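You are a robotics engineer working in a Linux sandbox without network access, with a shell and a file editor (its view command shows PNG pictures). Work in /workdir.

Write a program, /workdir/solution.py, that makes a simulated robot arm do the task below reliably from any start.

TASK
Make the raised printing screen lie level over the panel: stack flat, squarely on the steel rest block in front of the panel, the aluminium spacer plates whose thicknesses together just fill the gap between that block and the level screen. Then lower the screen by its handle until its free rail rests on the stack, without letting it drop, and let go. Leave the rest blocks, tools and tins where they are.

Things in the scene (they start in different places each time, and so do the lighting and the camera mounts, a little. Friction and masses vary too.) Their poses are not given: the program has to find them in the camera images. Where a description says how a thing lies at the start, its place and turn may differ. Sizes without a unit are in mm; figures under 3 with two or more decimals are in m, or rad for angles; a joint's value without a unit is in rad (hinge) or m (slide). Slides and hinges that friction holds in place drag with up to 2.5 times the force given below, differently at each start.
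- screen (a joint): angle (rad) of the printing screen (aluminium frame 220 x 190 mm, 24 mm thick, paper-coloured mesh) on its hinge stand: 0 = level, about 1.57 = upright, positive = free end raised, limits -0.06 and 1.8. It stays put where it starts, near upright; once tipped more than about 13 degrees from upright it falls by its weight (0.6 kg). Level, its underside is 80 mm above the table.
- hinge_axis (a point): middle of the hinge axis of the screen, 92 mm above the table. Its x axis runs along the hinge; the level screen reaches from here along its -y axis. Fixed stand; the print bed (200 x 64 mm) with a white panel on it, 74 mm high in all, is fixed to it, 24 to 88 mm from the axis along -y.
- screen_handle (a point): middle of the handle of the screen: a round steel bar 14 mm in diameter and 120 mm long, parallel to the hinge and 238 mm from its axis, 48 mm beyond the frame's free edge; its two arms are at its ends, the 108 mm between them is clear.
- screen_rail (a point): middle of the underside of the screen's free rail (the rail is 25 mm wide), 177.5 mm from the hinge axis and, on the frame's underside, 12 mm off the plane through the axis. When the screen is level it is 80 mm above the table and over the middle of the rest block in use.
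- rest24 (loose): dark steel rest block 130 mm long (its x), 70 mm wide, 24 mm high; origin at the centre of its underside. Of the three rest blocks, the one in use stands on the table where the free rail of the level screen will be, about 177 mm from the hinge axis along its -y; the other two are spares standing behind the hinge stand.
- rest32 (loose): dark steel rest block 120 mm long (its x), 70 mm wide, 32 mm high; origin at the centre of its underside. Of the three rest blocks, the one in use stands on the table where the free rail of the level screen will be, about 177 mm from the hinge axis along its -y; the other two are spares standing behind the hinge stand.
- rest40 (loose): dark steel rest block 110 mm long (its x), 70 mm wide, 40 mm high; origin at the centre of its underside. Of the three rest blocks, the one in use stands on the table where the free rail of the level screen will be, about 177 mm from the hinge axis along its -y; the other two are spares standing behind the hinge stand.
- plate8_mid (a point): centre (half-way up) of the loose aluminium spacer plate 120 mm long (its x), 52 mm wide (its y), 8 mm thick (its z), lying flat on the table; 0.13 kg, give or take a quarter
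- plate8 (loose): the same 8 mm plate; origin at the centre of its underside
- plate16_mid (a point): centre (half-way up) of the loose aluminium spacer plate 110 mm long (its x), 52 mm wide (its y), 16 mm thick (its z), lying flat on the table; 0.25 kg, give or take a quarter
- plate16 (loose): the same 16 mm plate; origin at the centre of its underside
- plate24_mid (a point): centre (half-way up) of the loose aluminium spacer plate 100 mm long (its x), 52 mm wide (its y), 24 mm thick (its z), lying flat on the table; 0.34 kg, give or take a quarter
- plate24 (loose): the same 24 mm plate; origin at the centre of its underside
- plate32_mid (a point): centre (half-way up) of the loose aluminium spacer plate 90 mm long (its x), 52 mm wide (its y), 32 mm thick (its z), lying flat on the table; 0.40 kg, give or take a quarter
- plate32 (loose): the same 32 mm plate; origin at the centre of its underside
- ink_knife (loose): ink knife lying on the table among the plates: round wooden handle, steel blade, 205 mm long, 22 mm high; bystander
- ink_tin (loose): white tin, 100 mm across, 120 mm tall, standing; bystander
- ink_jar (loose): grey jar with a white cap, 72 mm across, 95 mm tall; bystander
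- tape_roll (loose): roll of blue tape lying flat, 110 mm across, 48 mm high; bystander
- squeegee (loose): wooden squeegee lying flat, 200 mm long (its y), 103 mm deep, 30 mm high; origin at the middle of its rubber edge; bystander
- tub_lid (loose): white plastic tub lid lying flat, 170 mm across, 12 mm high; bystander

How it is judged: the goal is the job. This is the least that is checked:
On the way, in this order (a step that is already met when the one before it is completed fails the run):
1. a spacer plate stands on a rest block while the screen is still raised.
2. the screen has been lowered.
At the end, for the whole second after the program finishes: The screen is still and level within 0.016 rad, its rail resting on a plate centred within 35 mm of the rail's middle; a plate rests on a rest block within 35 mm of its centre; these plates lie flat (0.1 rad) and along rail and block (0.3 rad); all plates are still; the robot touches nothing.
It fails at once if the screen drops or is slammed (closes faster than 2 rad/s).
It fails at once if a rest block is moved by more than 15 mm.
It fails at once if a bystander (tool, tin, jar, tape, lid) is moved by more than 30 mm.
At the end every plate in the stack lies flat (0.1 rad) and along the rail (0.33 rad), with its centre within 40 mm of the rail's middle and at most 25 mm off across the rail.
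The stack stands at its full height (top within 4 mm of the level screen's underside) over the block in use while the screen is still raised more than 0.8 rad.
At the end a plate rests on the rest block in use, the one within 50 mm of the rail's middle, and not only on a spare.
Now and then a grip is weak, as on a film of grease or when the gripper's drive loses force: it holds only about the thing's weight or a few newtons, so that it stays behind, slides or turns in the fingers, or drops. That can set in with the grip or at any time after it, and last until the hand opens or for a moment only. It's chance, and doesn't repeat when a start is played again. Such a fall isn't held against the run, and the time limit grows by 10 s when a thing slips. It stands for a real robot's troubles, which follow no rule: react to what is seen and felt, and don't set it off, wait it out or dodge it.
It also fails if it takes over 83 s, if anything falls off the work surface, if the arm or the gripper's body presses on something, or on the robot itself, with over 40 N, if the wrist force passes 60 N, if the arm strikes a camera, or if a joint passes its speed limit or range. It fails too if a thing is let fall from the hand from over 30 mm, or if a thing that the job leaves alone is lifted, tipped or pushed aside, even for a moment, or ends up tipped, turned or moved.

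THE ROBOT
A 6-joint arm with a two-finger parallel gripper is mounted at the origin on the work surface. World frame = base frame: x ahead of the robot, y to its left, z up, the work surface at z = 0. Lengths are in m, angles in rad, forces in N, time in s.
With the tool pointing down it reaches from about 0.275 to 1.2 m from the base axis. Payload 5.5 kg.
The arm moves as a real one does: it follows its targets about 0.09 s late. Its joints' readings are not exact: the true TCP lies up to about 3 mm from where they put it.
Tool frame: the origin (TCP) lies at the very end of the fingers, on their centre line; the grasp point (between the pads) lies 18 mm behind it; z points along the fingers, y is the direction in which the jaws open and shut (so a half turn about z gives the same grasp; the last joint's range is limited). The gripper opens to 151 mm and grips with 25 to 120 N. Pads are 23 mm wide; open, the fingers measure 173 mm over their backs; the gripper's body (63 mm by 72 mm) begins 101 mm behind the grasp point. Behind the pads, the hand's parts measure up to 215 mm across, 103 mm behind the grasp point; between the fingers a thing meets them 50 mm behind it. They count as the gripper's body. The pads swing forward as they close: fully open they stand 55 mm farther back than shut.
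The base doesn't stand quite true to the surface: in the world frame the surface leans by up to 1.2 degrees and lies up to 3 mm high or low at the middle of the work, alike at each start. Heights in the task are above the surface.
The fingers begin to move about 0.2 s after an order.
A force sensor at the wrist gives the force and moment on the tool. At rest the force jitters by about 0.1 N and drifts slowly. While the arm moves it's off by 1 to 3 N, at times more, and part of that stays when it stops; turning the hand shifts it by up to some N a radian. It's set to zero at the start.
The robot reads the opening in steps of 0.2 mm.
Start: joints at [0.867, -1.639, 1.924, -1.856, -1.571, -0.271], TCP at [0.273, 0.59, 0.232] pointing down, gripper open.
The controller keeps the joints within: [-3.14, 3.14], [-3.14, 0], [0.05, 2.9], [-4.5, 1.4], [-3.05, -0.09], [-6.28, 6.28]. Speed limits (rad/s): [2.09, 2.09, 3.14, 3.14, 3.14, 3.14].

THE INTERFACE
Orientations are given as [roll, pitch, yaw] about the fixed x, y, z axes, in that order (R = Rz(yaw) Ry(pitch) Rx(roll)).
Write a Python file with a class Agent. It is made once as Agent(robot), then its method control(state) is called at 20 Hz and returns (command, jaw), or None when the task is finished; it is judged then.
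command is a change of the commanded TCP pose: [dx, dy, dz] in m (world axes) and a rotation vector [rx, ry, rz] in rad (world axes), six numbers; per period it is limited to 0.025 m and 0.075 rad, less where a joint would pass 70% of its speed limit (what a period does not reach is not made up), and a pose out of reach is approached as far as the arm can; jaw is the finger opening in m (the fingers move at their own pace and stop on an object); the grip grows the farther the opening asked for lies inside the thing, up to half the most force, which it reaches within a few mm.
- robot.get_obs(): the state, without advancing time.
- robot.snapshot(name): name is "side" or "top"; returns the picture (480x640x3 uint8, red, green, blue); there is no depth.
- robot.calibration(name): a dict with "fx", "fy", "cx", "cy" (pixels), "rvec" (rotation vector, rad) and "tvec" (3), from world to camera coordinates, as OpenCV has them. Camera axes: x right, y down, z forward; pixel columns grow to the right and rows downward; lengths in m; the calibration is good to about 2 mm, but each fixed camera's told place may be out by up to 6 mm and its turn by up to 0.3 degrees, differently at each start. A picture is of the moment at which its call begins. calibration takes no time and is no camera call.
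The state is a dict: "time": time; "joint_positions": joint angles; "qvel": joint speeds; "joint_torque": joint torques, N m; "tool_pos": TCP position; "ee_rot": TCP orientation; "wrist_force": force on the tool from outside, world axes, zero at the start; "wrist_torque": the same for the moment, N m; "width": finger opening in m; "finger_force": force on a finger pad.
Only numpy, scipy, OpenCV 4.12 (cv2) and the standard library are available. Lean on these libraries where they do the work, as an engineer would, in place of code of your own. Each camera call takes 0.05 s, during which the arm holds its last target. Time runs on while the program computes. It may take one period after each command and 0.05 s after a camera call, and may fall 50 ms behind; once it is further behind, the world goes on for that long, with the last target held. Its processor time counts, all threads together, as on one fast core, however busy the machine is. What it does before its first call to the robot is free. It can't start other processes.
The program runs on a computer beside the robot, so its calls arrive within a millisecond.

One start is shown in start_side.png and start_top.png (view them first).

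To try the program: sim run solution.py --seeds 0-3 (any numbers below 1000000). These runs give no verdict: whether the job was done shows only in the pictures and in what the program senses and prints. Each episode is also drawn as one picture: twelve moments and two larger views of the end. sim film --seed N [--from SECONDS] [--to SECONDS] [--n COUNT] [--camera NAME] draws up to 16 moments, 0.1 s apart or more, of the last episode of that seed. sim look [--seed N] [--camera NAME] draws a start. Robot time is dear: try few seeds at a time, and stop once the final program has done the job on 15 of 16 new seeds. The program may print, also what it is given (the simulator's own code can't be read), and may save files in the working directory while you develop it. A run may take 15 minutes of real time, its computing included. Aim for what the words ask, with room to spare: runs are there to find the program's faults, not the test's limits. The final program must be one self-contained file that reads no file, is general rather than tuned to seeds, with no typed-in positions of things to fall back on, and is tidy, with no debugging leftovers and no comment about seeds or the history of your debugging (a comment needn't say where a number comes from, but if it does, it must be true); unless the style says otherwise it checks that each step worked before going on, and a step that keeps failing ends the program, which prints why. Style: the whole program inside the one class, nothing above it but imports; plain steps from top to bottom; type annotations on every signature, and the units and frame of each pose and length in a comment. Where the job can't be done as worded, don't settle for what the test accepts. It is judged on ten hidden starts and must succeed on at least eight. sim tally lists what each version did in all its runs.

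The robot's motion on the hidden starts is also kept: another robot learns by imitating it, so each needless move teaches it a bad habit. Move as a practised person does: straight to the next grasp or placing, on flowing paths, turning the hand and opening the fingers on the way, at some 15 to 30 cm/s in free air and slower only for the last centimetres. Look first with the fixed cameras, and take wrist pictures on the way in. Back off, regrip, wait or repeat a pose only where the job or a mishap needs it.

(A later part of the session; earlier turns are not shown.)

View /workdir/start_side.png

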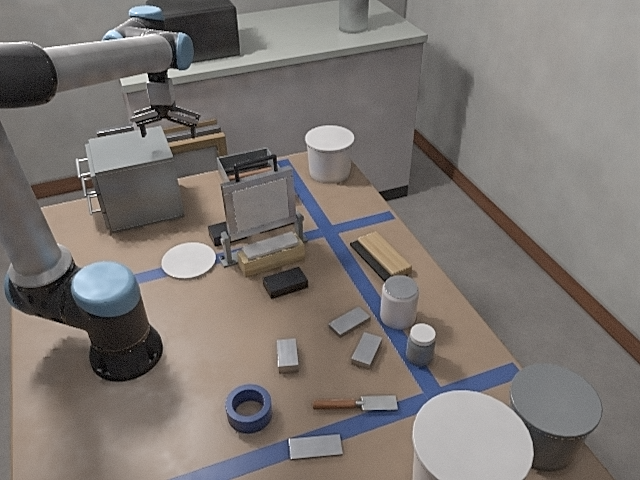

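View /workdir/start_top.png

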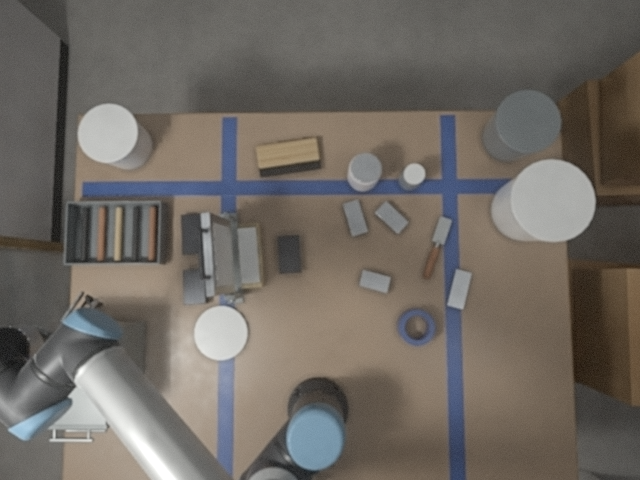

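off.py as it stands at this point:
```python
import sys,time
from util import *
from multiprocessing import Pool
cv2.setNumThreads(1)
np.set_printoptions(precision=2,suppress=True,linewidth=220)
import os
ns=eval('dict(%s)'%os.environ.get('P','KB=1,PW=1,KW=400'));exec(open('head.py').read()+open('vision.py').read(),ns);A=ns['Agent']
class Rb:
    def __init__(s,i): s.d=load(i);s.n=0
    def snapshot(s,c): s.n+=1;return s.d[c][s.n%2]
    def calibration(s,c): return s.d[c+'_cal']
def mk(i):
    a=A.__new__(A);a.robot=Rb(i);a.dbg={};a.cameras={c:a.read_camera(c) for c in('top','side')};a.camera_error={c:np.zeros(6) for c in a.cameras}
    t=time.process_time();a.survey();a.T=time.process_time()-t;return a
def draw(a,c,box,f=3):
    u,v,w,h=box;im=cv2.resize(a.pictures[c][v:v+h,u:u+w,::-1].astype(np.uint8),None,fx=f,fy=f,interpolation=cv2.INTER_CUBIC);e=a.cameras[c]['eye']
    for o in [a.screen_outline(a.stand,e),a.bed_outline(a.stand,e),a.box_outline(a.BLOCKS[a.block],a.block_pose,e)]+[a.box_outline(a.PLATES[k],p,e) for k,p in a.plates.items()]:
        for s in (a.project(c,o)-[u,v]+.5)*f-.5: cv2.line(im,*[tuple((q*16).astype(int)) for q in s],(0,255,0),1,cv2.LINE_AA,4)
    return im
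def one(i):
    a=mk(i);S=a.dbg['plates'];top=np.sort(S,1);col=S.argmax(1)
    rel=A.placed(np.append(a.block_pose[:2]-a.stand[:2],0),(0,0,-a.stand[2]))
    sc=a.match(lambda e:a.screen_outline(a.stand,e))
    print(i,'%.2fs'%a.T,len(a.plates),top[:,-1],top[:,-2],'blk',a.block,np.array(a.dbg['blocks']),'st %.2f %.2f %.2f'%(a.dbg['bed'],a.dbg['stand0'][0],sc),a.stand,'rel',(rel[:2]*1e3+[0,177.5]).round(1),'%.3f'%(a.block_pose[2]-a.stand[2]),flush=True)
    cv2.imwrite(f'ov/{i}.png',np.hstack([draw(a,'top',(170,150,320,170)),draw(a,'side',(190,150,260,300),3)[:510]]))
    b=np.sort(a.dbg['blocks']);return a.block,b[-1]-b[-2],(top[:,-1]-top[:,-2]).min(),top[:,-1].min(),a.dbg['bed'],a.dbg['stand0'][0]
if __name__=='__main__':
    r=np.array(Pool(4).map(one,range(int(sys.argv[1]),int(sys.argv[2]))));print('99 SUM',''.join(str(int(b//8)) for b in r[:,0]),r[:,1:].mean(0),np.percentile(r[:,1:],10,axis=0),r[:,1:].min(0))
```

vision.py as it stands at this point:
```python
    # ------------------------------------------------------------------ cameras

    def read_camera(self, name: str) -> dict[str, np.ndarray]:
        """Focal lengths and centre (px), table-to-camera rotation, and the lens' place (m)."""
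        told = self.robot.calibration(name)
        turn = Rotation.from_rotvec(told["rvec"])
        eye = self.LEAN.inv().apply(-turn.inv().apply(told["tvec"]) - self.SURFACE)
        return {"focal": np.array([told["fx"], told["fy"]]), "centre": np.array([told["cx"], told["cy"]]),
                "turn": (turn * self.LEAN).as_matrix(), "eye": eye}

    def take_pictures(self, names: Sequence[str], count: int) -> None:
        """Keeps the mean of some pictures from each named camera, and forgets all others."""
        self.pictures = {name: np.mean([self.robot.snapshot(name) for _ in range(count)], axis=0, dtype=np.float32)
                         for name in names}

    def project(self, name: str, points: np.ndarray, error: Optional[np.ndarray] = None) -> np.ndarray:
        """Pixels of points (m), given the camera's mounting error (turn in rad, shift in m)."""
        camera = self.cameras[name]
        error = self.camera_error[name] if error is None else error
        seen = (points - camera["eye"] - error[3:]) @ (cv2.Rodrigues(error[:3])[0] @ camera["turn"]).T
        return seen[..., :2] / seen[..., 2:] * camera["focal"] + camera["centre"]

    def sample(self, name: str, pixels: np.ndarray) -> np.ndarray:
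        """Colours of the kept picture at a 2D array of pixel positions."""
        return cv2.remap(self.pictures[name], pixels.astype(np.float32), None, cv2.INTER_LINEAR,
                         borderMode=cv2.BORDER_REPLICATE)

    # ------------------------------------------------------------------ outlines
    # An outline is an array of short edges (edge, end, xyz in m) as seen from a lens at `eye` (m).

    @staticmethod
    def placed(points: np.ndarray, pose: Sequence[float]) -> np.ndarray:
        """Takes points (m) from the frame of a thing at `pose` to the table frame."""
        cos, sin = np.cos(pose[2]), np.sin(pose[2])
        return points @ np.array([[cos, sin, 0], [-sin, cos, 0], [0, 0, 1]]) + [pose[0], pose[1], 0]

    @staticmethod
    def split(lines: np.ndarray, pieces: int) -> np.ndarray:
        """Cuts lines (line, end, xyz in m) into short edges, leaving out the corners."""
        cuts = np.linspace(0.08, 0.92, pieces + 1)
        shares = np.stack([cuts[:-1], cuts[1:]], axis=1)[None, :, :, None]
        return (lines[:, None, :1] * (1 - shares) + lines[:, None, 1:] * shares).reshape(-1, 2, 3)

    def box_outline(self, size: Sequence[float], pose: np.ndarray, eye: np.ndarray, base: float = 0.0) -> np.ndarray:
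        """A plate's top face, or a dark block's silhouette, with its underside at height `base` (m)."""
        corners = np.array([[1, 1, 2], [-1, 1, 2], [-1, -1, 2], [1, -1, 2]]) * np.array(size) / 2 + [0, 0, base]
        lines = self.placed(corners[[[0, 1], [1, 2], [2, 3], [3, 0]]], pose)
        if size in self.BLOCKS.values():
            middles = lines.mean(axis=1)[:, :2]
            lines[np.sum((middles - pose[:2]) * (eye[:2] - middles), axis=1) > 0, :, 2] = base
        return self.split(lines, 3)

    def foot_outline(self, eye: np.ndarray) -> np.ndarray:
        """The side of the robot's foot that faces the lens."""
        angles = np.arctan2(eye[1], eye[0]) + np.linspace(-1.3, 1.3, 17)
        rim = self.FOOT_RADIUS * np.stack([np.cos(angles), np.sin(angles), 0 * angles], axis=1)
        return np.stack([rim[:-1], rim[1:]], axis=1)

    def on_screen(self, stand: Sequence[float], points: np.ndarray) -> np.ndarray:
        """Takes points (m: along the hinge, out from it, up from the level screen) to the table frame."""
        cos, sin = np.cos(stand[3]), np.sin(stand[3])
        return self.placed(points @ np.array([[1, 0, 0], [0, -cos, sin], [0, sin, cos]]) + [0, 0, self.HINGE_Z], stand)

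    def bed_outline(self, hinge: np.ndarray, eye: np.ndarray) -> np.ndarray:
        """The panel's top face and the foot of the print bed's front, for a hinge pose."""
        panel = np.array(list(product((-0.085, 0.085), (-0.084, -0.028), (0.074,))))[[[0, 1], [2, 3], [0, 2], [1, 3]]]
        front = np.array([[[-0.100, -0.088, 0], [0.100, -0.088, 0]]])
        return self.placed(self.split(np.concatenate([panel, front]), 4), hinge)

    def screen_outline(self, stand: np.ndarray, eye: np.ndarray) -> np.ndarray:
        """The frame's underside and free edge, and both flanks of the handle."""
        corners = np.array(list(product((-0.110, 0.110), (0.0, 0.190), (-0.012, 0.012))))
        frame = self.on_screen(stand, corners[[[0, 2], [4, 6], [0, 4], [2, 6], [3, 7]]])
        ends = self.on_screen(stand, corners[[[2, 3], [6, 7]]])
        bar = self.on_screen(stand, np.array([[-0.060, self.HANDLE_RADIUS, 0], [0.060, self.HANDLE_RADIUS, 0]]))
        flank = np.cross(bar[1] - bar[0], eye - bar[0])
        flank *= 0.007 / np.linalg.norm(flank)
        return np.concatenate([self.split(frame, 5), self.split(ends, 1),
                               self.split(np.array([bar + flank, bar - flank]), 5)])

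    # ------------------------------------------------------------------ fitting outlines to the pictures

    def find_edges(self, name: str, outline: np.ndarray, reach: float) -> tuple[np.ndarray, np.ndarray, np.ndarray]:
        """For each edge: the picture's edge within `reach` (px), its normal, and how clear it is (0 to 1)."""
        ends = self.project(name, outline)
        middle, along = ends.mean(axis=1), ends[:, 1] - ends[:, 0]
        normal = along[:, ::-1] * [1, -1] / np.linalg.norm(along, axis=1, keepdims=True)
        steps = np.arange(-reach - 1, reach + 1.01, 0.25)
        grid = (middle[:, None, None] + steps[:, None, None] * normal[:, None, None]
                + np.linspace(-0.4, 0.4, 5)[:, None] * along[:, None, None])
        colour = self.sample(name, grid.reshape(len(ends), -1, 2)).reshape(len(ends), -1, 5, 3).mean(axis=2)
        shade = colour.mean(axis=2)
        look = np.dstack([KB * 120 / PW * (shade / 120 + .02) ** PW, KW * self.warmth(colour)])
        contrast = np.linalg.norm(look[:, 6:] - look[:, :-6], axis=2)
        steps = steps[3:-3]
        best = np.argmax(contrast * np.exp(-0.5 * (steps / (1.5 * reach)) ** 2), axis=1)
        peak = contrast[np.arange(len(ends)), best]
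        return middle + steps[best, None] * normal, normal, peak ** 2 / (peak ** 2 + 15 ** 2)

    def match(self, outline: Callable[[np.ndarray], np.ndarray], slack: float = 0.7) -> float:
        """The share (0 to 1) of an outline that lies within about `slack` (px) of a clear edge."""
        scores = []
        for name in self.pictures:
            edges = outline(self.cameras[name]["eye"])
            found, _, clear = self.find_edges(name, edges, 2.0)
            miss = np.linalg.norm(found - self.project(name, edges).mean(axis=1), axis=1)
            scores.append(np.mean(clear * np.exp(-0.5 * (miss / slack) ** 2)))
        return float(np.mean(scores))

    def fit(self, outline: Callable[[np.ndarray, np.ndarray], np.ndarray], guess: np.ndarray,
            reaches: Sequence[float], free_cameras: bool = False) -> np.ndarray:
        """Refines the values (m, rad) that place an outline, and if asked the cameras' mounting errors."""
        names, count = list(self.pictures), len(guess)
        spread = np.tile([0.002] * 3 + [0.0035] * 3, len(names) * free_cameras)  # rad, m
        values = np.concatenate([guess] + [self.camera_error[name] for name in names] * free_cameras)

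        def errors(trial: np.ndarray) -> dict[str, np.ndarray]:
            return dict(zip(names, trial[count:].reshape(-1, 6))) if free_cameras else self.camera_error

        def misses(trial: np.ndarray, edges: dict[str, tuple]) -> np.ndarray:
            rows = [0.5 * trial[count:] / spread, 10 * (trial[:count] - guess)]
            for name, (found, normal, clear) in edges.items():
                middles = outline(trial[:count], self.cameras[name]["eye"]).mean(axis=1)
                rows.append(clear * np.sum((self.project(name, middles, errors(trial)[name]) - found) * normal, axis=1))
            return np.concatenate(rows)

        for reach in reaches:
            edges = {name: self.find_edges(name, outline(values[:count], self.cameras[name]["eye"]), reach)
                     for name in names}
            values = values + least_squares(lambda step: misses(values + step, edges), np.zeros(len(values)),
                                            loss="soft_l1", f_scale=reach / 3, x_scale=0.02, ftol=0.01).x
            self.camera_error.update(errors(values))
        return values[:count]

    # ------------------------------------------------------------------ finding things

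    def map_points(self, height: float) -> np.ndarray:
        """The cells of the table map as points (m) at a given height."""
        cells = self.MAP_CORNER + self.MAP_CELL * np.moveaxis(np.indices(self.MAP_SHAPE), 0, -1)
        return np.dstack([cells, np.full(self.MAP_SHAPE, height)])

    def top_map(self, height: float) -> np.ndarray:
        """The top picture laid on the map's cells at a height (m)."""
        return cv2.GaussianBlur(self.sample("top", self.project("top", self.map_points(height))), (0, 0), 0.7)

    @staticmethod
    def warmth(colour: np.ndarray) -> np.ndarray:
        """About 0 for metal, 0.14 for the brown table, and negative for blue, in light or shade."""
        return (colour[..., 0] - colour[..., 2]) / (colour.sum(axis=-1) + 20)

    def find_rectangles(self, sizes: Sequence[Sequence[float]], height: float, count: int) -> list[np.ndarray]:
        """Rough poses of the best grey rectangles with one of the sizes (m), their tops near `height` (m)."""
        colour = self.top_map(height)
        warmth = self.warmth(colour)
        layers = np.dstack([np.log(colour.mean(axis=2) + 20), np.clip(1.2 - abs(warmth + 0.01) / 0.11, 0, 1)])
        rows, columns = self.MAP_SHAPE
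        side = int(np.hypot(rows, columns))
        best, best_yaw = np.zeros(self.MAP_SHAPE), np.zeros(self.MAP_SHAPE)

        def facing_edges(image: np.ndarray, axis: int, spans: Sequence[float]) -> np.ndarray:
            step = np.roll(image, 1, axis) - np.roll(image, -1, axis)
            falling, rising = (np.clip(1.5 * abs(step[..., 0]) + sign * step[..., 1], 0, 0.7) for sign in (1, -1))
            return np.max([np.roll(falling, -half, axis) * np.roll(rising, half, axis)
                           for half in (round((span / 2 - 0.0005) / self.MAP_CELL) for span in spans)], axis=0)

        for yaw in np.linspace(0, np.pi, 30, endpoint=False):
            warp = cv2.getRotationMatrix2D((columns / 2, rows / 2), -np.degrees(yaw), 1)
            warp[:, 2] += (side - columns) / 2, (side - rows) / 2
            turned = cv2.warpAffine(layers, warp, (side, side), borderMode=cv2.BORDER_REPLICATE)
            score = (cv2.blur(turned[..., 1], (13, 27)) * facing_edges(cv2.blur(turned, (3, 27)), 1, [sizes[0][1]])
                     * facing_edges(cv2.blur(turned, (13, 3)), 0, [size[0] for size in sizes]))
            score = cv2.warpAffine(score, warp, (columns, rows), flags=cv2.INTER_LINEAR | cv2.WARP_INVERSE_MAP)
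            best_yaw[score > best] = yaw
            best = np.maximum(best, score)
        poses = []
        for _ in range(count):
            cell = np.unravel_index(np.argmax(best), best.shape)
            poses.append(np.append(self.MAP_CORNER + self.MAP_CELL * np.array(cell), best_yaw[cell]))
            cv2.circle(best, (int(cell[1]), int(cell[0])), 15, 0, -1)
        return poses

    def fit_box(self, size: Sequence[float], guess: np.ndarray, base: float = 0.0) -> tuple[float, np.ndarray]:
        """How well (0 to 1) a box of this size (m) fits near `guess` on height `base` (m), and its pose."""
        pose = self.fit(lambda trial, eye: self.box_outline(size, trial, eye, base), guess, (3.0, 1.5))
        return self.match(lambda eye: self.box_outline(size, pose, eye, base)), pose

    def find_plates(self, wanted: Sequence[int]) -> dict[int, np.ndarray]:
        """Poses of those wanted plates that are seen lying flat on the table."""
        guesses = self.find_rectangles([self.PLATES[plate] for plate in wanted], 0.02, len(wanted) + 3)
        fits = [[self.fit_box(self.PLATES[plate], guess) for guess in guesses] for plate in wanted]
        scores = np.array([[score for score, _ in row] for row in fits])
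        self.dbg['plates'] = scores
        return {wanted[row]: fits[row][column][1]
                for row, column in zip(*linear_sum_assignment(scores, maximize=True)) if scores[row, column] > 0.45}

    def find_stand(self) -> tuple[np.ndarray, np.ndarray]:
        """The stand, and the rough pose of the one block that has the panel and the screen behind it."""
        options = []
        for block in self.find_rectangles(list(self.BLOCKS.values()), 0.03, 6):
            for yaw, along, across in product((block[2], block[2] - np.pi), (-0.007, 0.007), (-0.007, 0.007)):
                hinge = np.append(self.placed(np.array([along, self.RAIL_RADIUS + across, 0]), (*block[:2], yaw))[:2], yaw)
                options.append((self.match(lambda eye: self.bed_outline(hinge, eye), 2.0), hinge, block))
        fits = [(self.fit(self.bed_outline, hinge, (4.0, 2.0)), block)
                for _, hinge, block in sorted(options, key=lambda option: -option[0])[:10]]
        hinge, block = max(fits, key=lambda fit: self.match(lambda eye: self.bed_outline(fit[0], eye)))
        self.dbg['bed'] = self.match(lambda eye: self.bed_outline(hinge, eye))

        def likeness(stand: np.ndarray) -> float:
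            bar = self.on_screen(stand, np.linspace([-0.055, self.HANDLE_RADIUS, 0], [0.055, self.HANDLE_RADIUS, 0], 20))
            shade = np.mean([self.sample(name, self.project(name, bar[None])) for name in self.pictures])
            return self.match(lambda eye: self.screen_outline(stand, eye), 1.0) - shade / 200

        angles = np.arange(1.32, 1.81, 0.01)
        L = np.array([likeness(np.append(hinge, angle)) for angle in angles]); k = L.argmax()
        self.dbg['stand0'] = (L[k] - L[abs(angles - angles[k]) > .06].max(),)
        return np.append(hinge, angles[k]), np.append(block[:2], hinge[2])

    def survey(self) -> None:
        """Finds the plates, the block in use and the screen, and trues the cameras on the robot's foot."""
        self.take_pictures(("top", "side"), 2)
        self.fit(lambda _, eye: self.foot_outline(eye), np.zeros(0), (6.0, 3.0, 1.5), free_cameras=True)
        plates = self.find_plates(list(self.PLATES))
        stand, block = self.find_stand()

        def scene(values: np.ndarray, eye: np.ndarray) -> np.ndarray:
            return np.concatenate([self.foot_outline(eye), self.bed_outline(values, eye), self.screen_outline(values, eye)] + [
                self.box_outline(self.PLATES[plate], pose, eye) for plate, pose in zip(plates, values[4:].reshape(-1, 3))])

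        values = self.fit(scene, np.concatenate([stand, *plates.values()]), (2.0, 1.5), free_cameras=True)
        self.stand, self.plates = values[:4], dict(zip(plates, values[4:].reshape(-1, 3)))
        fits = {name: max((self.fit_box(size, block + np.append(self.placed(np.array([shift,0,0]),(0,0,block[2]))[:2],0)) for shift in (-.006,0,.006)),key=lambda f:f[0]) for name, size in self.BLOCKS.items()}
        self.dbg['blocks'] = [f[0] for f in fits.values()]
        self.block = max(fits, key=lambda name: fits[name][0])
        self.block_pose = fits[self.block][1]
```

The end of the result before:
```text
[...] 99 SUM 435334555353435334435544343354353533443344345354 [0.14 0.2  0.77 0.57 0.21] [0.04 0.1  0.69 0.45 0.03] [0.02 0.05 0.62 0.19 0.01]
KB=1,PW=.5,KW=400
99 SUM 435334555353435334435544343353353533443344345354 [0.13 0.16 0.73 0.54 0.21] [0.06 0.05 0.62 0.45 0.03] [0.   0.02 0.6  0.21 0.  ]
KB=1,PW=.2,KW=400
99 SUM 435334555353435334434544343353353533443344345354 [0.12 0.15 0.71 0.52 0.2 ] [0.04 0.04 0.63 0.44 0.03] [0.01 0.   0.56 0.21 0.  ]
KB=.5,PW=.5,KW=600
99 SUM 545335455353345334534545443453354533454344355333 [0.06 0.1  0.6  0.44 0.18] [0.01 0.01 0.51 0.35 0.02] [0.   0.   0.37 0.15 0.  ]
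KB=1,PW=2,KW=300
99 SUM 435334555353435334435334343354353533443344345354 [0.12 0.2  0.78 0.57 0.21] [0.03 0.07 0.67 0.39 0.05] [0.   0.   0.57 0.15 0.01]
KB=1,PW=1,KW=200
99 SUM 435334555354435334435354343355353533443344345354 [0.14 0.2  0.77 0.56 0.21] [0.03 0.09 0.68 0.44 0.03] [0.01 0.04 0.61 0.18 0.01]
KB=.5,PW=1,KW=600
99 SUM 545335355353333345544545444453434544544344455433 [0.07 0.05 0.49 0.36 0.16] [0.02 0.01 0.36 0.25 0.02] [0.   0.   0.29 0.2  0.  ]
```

```bash
cd /workdir; export OMP_NUM_THREADS=1; sed -i 's/KB=1,PW=1,KW=400/KB=1,PW=1,KW=300/' off.py; python3 - <<'E'
from off import *
ims=[]
for i in (11,13,16,19,20,21,22,25,29,30,41,46):
    a=mk(i);ims.append(np.hstack([draw(a,'top',(195,165,155,140),3),draw(a,'side',(220,160,170,175),3)[:420]]));cv2.putText(ims[-1],f'{i} {a.block} {a.stand[3]:.2f}',(5,20),0,.7,(0,255,255),2)
    if i in(29,41,46): print(np.array(a.find_rectangles(list(a.BLOCKS.values()),.03,12)).T)
cv2.imwrite('a.png',np.vstack([np.hstack(ims[k:k+2]) for k in range(0,6,2)]))
cv2.imwrite('b.png',np.vstack([np.hstack(ims[k:k+2]) for k in range(6,12,2)]))
E
```

View /workdir/a.png

View /workdir/b.png

```text
[[ 0.49  0.56  0.43  0.72  0.47  0.66  0.6   0.61  0.64  0.3   0.76  0.71]
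 [ 0.28 -0.36 -0.1  -0.25 -0.41  0.3  -0.02 -0.17  0.23 -0.31 -0.1   0.19]
 [ 0.1   1.57  1.88  0.    1.47  0.1   0.    3.04  2.93  1.57  2.72  0.94]]
[[ 0.59  0.41  0.34  0.6   0.72  0.27  0.82  0.6   0.52  0.61  0.46  0.55]
 [-0.15 -0.15 -0.43 -0.35 -0.31 -0.29 -0.12 -0.31  0.26  0.05  0.24  0.18]
 [ 1.26  0.21  0.52  2.51  0.    2.3   0.    1.36  1.78  0.1   1.99  0.31]]
[[ 0.49  0.43  0.75  0.62  0.43  0.67  0.75  0.6   0.75  0.59  0.63  0.75]
 [ 0.25 -0.37 -0.33 -0.37 -0.14  0.26  0.2  -0.21 -0.29 -0.05  0.08 -0.1 ]
 [ 0.    0.    1.47  0.52  0.21  0.21  1.57  2.62  2.41  0.21  3.04  2.62]]
```

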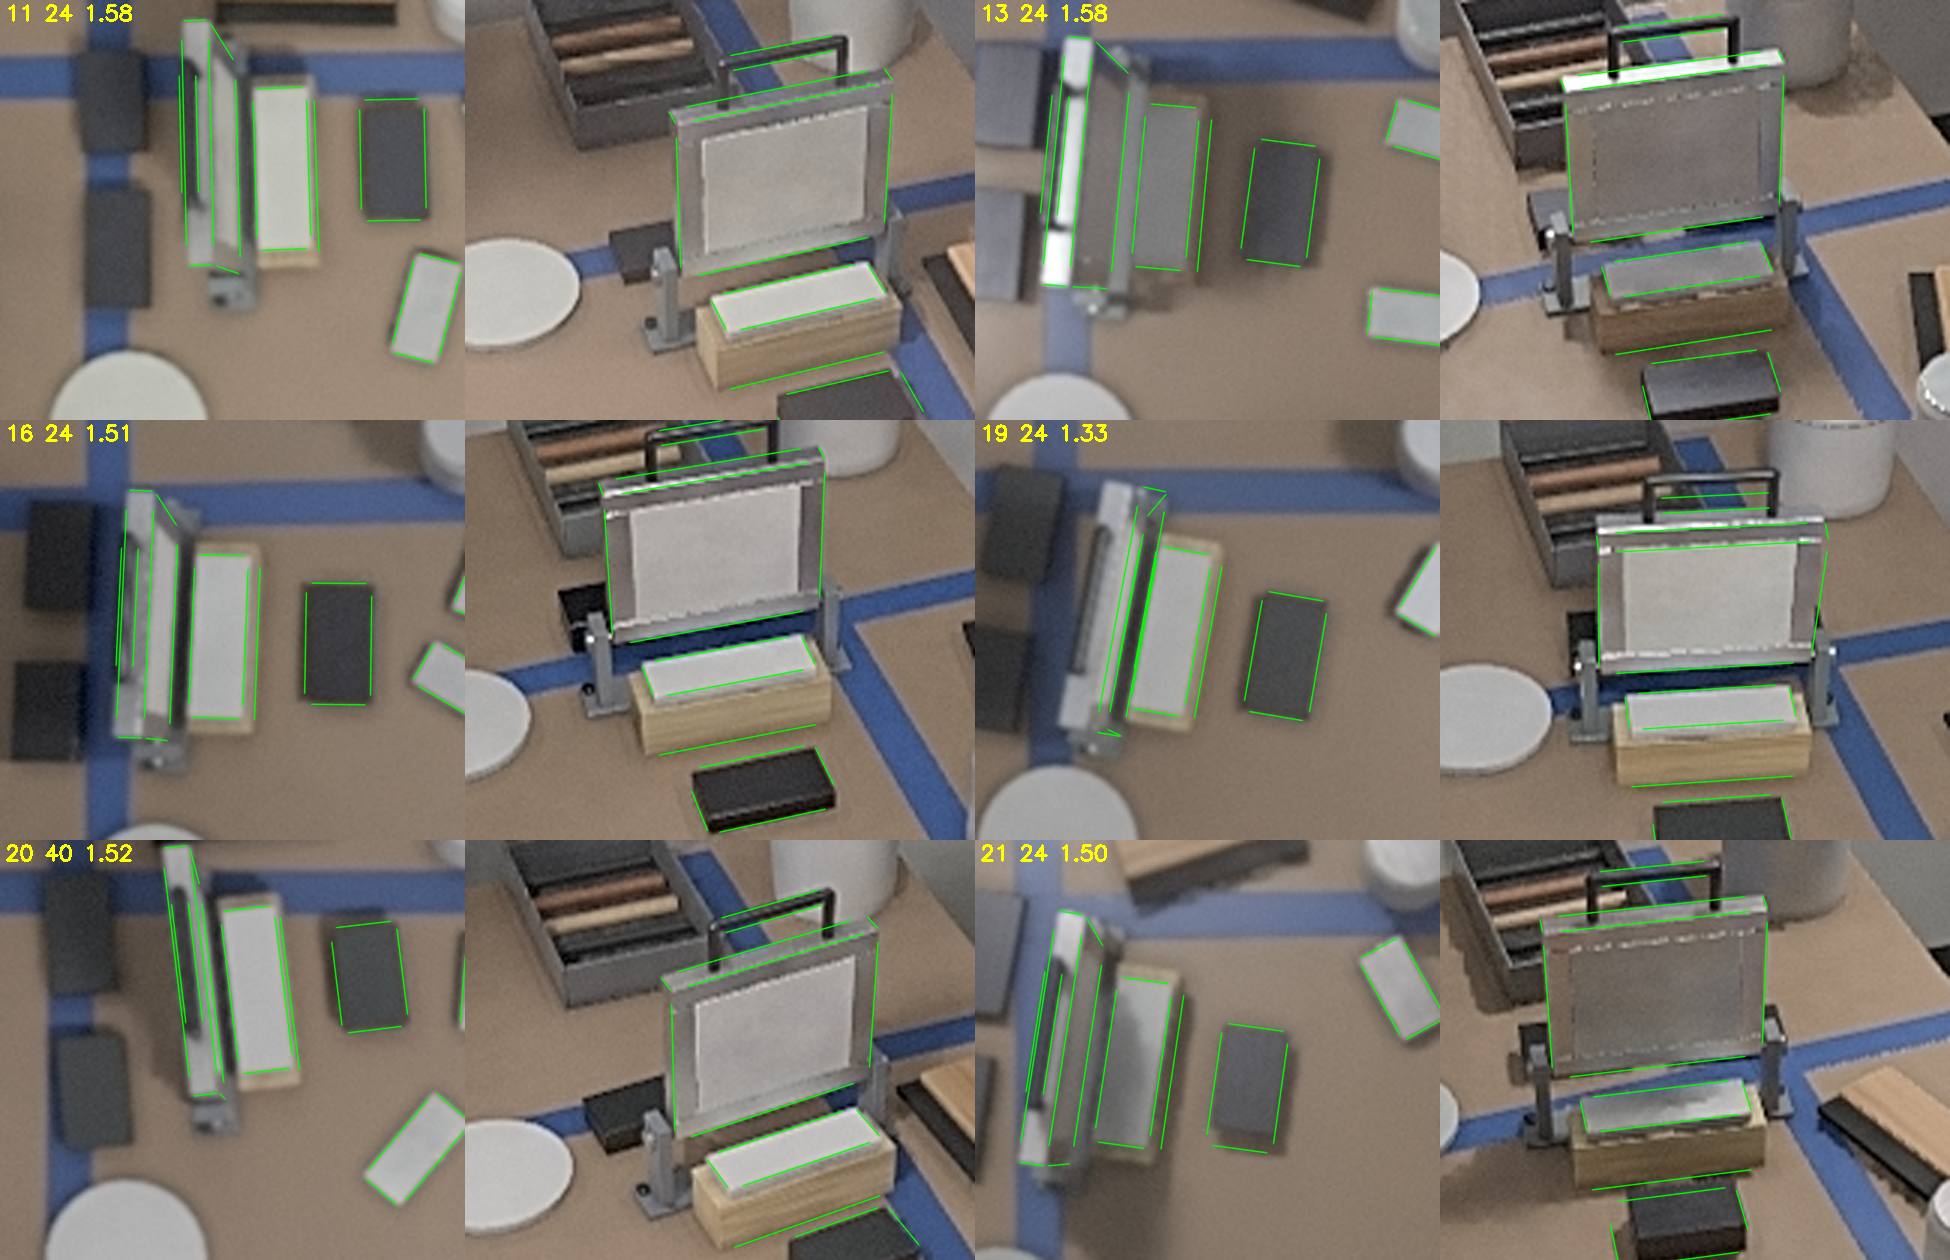

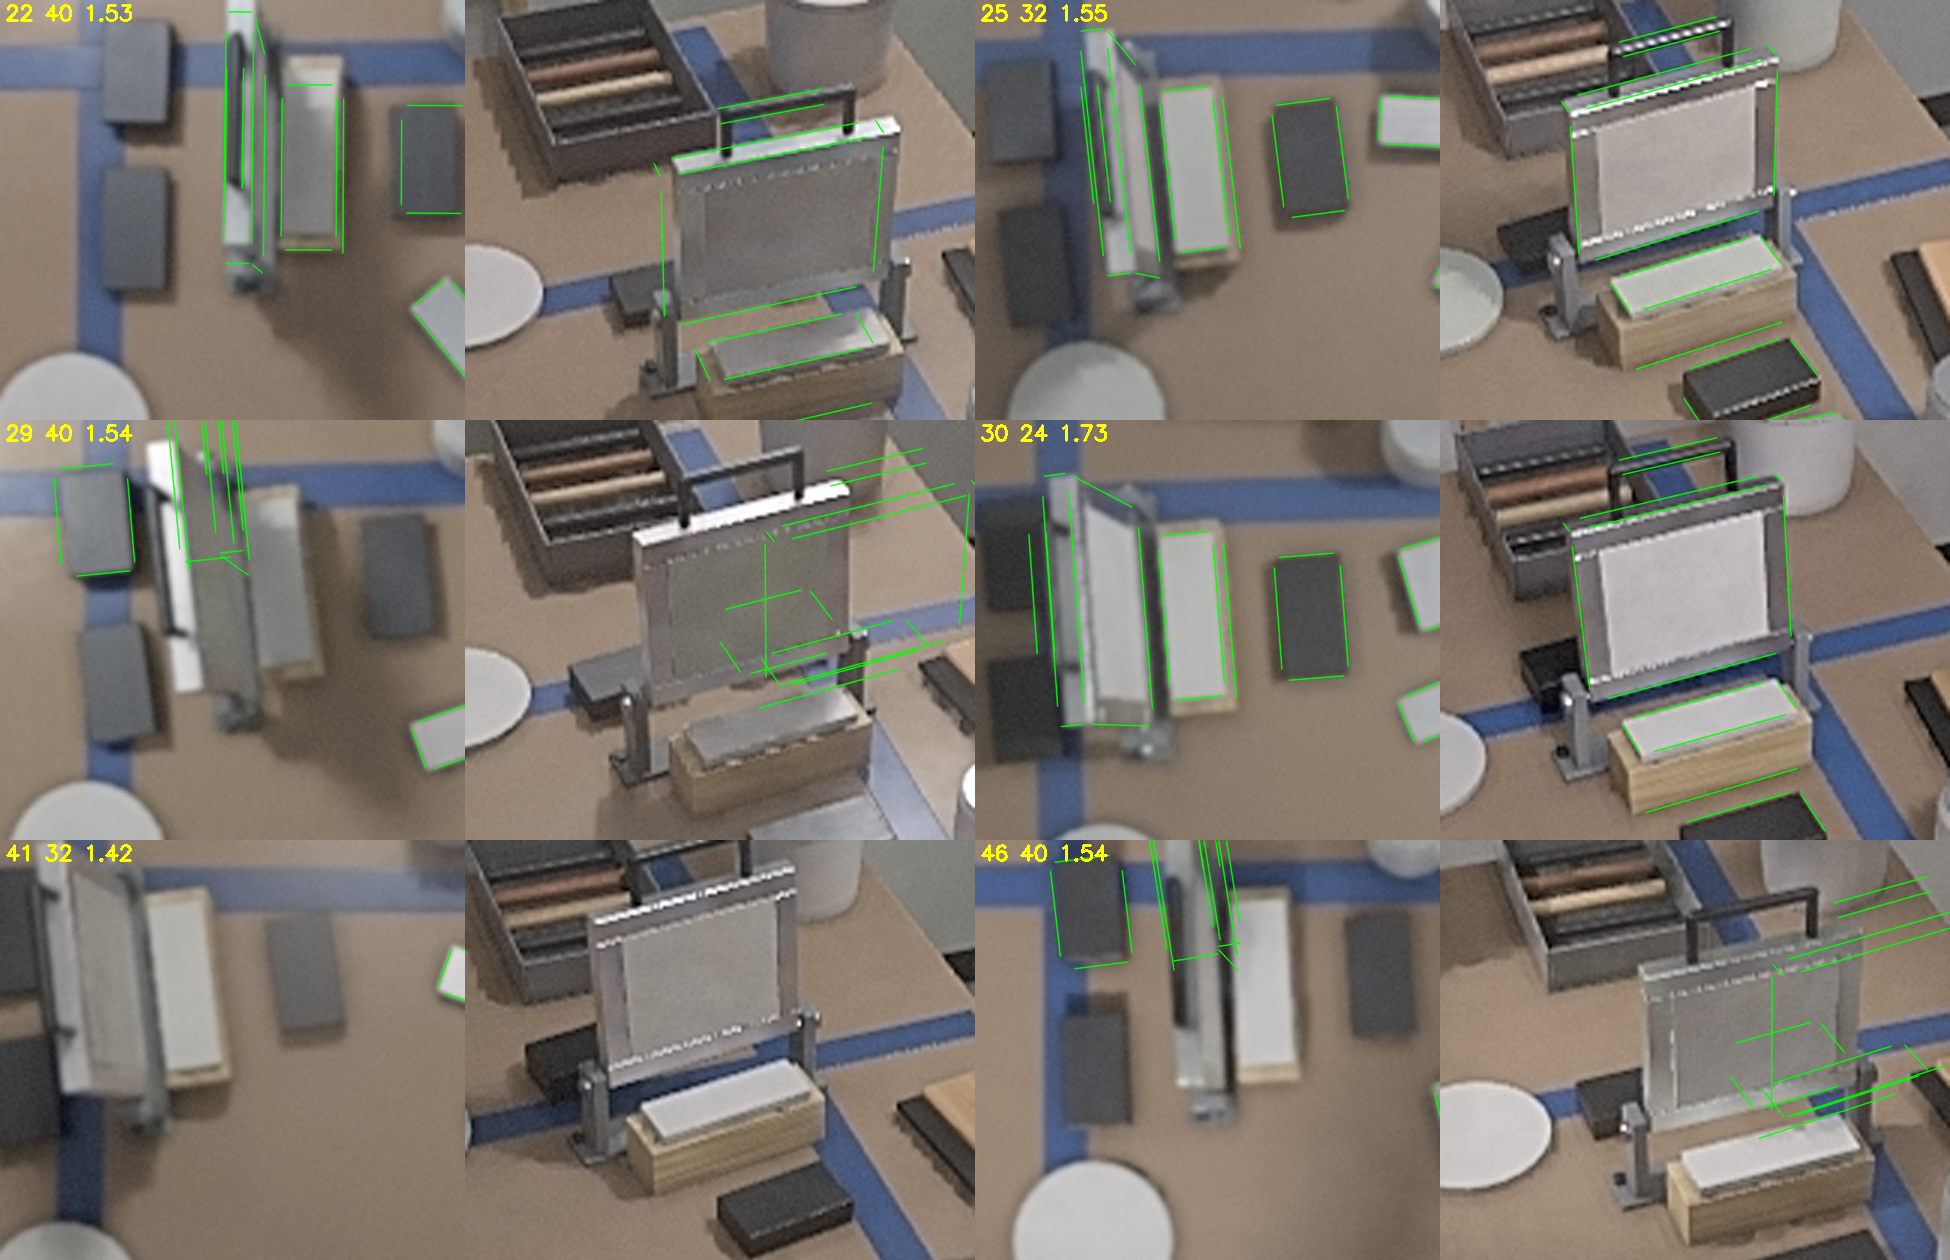

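```bash
cd /workdir; export OMP_NUM_THREADS=1; python3 - <<'E'
s=open('vision.py').read()
s=s.replace('''            middles = lines.mean(axis=1)[:, :2]
            lines[np.sum((middles - pose[:2]) * (eye[:2] - middles), axis=1) > 0, :, 2] = base
''','''            middles, silhouette = lines.mean(axis=1)[:, :2], lines.copy()
            silhouette[np.sum((middles - pose[:2]) * (eye[:2] - middles), axis=1) > 0, :, 2] = base
            lines = np.concatenate([lines, silhouette])
''').replace("A plate's top face, or a dark block's silhouette, with","The top face, and for a dark block also the silhouette, with")
s=s.replace('''        front = np.array([[[-0.100, -0.088, 0], [0.100, -0.088, 0]]])
        return self.placed(self.split(np.concatenate([panel, front]), 4), hinge)
''','''        bed = np.array(list(product((-0.100, 0.100), (-0.088, -0.024), (0, 0.062))))[[[0, 4], [1, 3], [5, 7]]]
        return self.placed(self.split(np.concatenate([panel, bed]), 4), hinge)
''').replace("The panel's top face and the foot of the print bed's front,","The panel's top face and the print bed's foot and ends,")
s=s.replace('''        ends = self.on_screen(stand, corners[[[2, 3], [6, 7]]])
''','''        ends = self.on_screen(stand, corners[[[2, 3], [6, 7]]])
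        mesh = np.array(list(product((-0.085, 0.085), (0.025, 0.165), (-0.012,))))[[[0, 1], [2, 3], [0, 2], [1, 3]]]
''').replace("self.split(ends, 1),","self.split(ends, 2), self.split(self.on_screen(stand, mesh), 3),")
s=s.replace('''        look = np.dstack([KB * 120 / PW * (shade / 120 + .02) ** PW, KW * self.warmth(colour)])
''','''        look = np.dstack([colour.mean(axis=2), 300 * self.warmth(colour)])
''').replace("        shade = colour.mean(axis=2)\n","")
s=s.replace("self.find_rectangles(list(self.BLOCKS.values()), 0.03, 6):","self.find_rectangles(list(self.BLOCKS.values()), 0.03, 16):")
s=s.replace("(-0.007, 0.007), (-0.007, 0.007))","(-0.012, 0, 0.012), (-0.006, 0.006))")
s=s.replace('''            bar = self.on_screen(stand, np.linspace([-0.055, self.HANDLE_RADIUS, 0], [0.055, self.HANDLE_RADIUS, 0], 20))
            shade = np.mean([self.sample(name, self.project(name, bar[None])) for name in self.pictures])
            return self.match(lambda eye: self.screen_outline(stand, eye), 1.0) - shade / 200
''','''            handle = [(x, self.HANDLE_RADIUS, 0) for x in np.linspace(-0.055, 0.055, 12)]
            handle += product((-0.058, 0.058), np.linspace(0.2, 0.23, 4), (0,))
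            corners = list(product((-0.1, -0.09, -0.08, 0.08, 0.09, 0.1), (0.19,), (-0.007, 0, 0.007)))
            dark, light = (np.mean([np.log(self.sample(name, self.project(name, self.on_screen(stand, np.array([points])))) + 20)
                                    for name in self.pictures]) for points in (handle, corners))
            return self.match(lambda eye: self.screen_outline(stand, eye), 1.0) + 0.5 * (light - dark)
''')
a=s.index("        fits = {name: max((self.fit_box");
s=s[:a]+'''        self.block, self.block_pose = self.identify_block(block)

    def identify_block(self, guess: np.ndarray) -> tuple[int, np.ndarray]:
        """Which block stands near the pose `guess`, and its pose. Its ends must be grey, unlike its shadow."""
        options = []
        for (name, size), shift in product(self.BLOCKS.items(), (-0.008, 0, 0.008)):
            score, pose = self.fit_box(size, np.append(self.placed(np.array([shift, 0, 0]), guess)[:2], guess[2]))
            ends = np.array(list(product((0.005 - size[0] / 2, size[0] / 2 - 0.005), np.linspace(-0.02, 0.02, 7), size[2:])))
            warmth = self.warmth(self.sample("top", self.project("top", self.placed(ends, pose).reshape(2, -1, 3))))
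            middle = self.warmth(self.sample("top", self.project("top", self.placed(ends * [0.5, 1, 1], pose)[None])))
            options.append((score - KK * (warmth.mean(axis=1).max() - middle.mean()), name, pose))
        self.dbg['blocks'] = [max(o[0] for o in options if o[1] == n) for n in self.BLOCKS]
        return max(options, key=lambda option: option[0])[1:]
'''
open('vision.py','w').write(s)
E
sed -i 's/KB=1,PW=1,KW=300/KK=2/' off.py;  python3 off.py 0 48 | sort -n | sed 's/\[[^]]*\] \[[^]]*\] blk/blk/'; for P in KK=0 KK=1 KK=3; do P=$P python3 off.py 0 48 | grep SUM; done
```

```text
0 1.10s 4 blk 32 [0.21 0.51 0.19] st 0.53 0.42 0.57 [ 0.55  0.15 -0.18  1.48] rel [2.3 1.1] -0.041
1 1.02s 4 blk 24 [0.47 0.32 0.23] st 0.54 0.25 0.42 [0.52 0.15 0.18 1.59] rel [-1.3 -0.7] -0.010
2 1.02s 4 blk 40 [-0.01  0.13  0.38] st 0.45 0.51 0.48 [0.57 0.18 0.   1.56] rel [2.4 0.7] -0.040
3 1.10s 4 blk 24 [0.46 0.27 0.32] st 0.50 0.56 0.53 [0.52 0.18 0.03 1.67] rel [-5.8 -0.3] 0.002
4 1.00s 4 blk 24 [0.6  0.28 0.34] st 0.71 0.24 0.56 [ 0.58  0.2  -0.17  1.58] rel [ 2.3 -0.4] -0.021
5 1.02s 4 blk 32 [0.16 0.49 0.21] st 0.55 0.29 0.54 [ 0.59  0.19 -0.09  1.64] rel [-5.  -0.9] -0.013
6 1.06s 4 blk 40 [0.18 0.31 0.53] st 0.67 0.24 0.45 [ 0.53  0.23 -0.04  1.58] rel [6.1 0.6] 0.009
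7 0.97s 4 blk 40 [0.16 0.25 0.41] st 0.70 0.31 0.52 [ 0.56  0.22 -0.11  1.62] rel [-2.2  1.3] 0.029
8 0.98s 4 blk 40 [0.16 0.26 0.54] st 0.67 0.47 0.63 [0.47 0.22 0.11 1.54] rel [ 5.1 -0.3] -0.005
9 1.10s 4 blk 24 [0.51 0.27 0.24] st 0.49 0.51 0.57 [0.57 0.2  0.12 1.52] rel [2.  1.5] 0.016
10 1.01s 4 blk 40 [0.14 0.14 0.41] st 0.63 0.31 0.49 [ 0.58  0.19 -0.14  1.58] rel [ 0.7 -2.5] 0.008
11 1.00s 4 blk 32 [0.42 0.43 0.3 ] st 0.62 0.41 0.58 [0.58 0.15 0.03 1.58] rel [6.9 2.8] -0.002
12 0.98s 4 blk 32 [0.33 0.55 0.26] st 0.62 0.30 0.68 [0.57 0.16 0.14 1.48] rel [-6.5  0.4] -0.009
13 1.00s 4 blk 24 [0.34 0.28 0.16] st 0.46 0.40 0.54 [ 0.56  0.23 -0.09  1.58] rel [-4.   3.1] -0.038
14 1.04s 4 blk 40 [0.13 0.26 0.54] st 0.64 0.23 0.58 [0.56 0.21 0.15 1.55] rel [ 2.1 -0.1] 0.006
15 1.02s 4 blk 32 [0.38 0.47 0.26] st 0.65 0.05 0.58 [ 0.55  0.23 -0.18  1.68] rel [ 0.8 -3. ] 0.013
16 1.00s 4 blk 24 [0.49 0.28 0.22] st 0.68 0.15 0.60 [ 0.55  0.21 -0.05  1.51] rel [ 0.4 -1.8] 0.017
17 1.03s 4 blk 32 [0.21 0.47 0.2 ] st 0.50 0.64 0.56 [ 0.57  0.19 -0.04  1.53] rel [-3.9 -1.1] 0.002
18 1.01s 4 blk 32 [0.23 0.52 0.26] st 0.67 0.29 0.48 [ 0.58  0.14 -0.16  1.65] rel [5.3 0.6] 0.006
19 1.04s 4 blk 24 [0.58 0.21 0.18] st 0.72 0.09 0.56 [ 0.55  0.21 -0.17  1.48] rel [-2.9  0.8] -0.004
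20 1.03s 4 blk 40 [0.21 0.34 0.46] st 0.64 0.44 0.53 [0.58 0.14 0.13 1.52] rel [2.8 2.7] 0.009
21 0.99s 4 blk 40 [0.22 0.22 0.44] st 0.50 0.20 0.45 [ 0.55  0.23 -0.16  1.5 ] rel [0.9 3.8] 0.008
22 1.01s 4 blk 32 [0.19 0.43 0.23] st 0.57 0.46 0.49 [ 0.6   0.12 -0.01  1.52] rel [-3.6  1.7] 0.010
23 1.06s 4 blk 32 [0.27 0.53 0.26] st 0.70 0.24 0.52 [ 0.56  0.23 -0.16  1.57] rel [1.2 1.9] -0.010
24 1.02s 4 blk 24 [0.37 0.23 0.2 ] st 0.53 0.56 0.48 [0.55 0.15 0.01 1.63] rel [0.9 1. ] -0.014
25 1.04s 4 blk 32 [0.35 0.53 0.28] st 0.65 0.21 0.55 [0.56 0.19 0.09 1.53] rel [4.2 0. ] 0.016
26 1.03s 4 blk 24 [0.43 0.27 0.29] st 0.58 0.30 0.50 [0.57 0.21 0.08 1.55] rel [-2.5 -3.3] -0.002
27 1.02s 4 blk 24 [0.59 0.36 0.31] st 0.65 0.33 0.55 [ 0.58  0.17 -0.07  1.61] rel [5.1 0.8] -0.012
28 1.08s 4 blk 40 [0.12 0.31 0.52] st 0.62 0.12 0.60 [ 0.58  0.17 -0.18  1.6 ] rel [-6.1 -0.6] -0.012
29 1.09s 4 blk 24 [0.39 0.27 0.19] st 0.50 0.28 0.47 [0.58 0.15 0.11 1.64] rel [ 1.7 -1.5] -0.052
30 1.05s 4 blk 24 [0.54 0.25 0.17] st 0.72 0.05 0.51 [0.56 0.19 0.07 1.69] rel [-6.8 -0.3] -0.011
31 1.05s 4 blk 40 [0.13 0.22 0.48] st 0.62 0.44 0.60 [ 0.58  0.15 -0.01  1.64] rel [ 2.9 -1.7] -0.013
32 1.02s 4 blk 24 [0.36 0.2  0.16] st 0.43 0.59 0.53 [ 0.6   0.17 -0.09  1.51] rel [ 3.5 -0.7] -0.014
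33 1.08s 4 blk 40 [0.15 0.19 0.42] st 0.63 0.23 0.51 [ 0.47  0.29 -0.1   1.69] rel [ 1.4 -0.8] 0.019
34 1.06s 4 blk 24 [0.39 0.2  0.23] st 0.63 0.09 0.62 [0.59 0.12 0.19 1.51] rel [ 2.7 -2.5] -0.020
35 1.06s 4 blk 24 [0.51 0.29 0.31] st 0.51 0.20 0.57 [ 0.56  0.16 -0.08  1.53] rel [-0.3 -1.3] 0.005
36 1.02s 4 blk 32 [0.29 0.51 0.23] st 0.74 0.34 0.51 [ 0.59  0.14 -0.03  1.61] rel [-4.2 -3.2] 0.019
37 1.02s 4 blk 32 [0.19 0.45 0.21] st 0.43 0.44 0.52 [0.51 0.28 0.09 1.67] rel [-1.8  0.3] 0.009
38 1.07s 4 blk 24 [0.53 0.29 0.19] st 0.69 0.35 0.59 [0.45 0.28 0.06 1.48] rel [ 4.6 -3.3] 0.013
39 1.07s 4 blk 32 [0.39 0.47 0.28] st 0.60 0.08 0.56 [0.54 0.22 0.11 1.57] rel [1.3 0.4] 0.038
40 1.12s 4 blk 32 [0.15 0.46 0.23] st 0.53 0.35 0.55 [ 0.52  0.22 -0.17  1.71] rel [2.  4.4] -0.013
41 1.06s 4 blk 32 [0.31 0.45 0.27] st 0.69 0.28 0.45 [0.58 0.23 0.13 1.67] rel [ 6.7 -0.6] 0.019
42 1.01s 4 blk 24 [0.47 0.28 0.29] st 0.64 0.19 0.53 [0.57 0.21 0.08 1.5 ] rel [-5.9  3. ] 0.011
43 1.13s 4 blk 32 [0.3  0.5  0.27] st 0.58 0.40 0.51 [ 0.58  0.26 -0.03  1.51] rel [-3.9 -2.3] 0.005
44 1.02s 4 blk 40 [0.04 0.2  0.43] st 0.46 0.41 0.52 [ 0.56  0.25 -0.01  1.56] rel [ 2.9 -0.2] -0.044
45 1.05s 4 blk 32 [0.43 0.44 0.3 ] st 0.55 0.45 0.52 [0.47 0.23 0.14 1.51] rel [-2.1 -5.9] -0.010
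46 1.09s 4 blk 24 [0.48 0.27 0.34] st 0.67 0.42 0.56 [0.58 0.13 0.06 1.57] rel [ 5.4 -2.5] 0.010
47 1.05s 4 blk 32 [0.31 0.39 0.27] st 0.61 0.53 0.59 [ 0.57  0.23 -0.16  1.66] rel [ 7.2 -9.5] 0.015
99 SUM 435334555354435434435544343353353533443444345434 [0.2  0.2  0.77 0.6  0.33] [0.09 0.09 0.68 0.48 0.12] [0.01 0.05 0.62 0.43 0.05]
99 SUM 435334555353435434435544343353353533443344345334 [0.18 0.2  0.77 0.6  0.33] [0.06 0.09 0.68 0.48 0.12] [0.01 0.05 0.62 0.43 0.05]
99 SUM 435334555353435434435544343353353533443444345334 [0.19 0.2  0.77 0.6  0.33] [0.07 0.09 0.68 0.48 0.12] [0.   0.05 0.62 0.43 0.05]
99 SUM 435334555354435434435544343353353533443444345434 [0.2  0.2  0.77 0.6  0.33] [0.11 0.09 0.68 0.48 0.12] [0.03 0.05 0.62 0.43 0.05]
```

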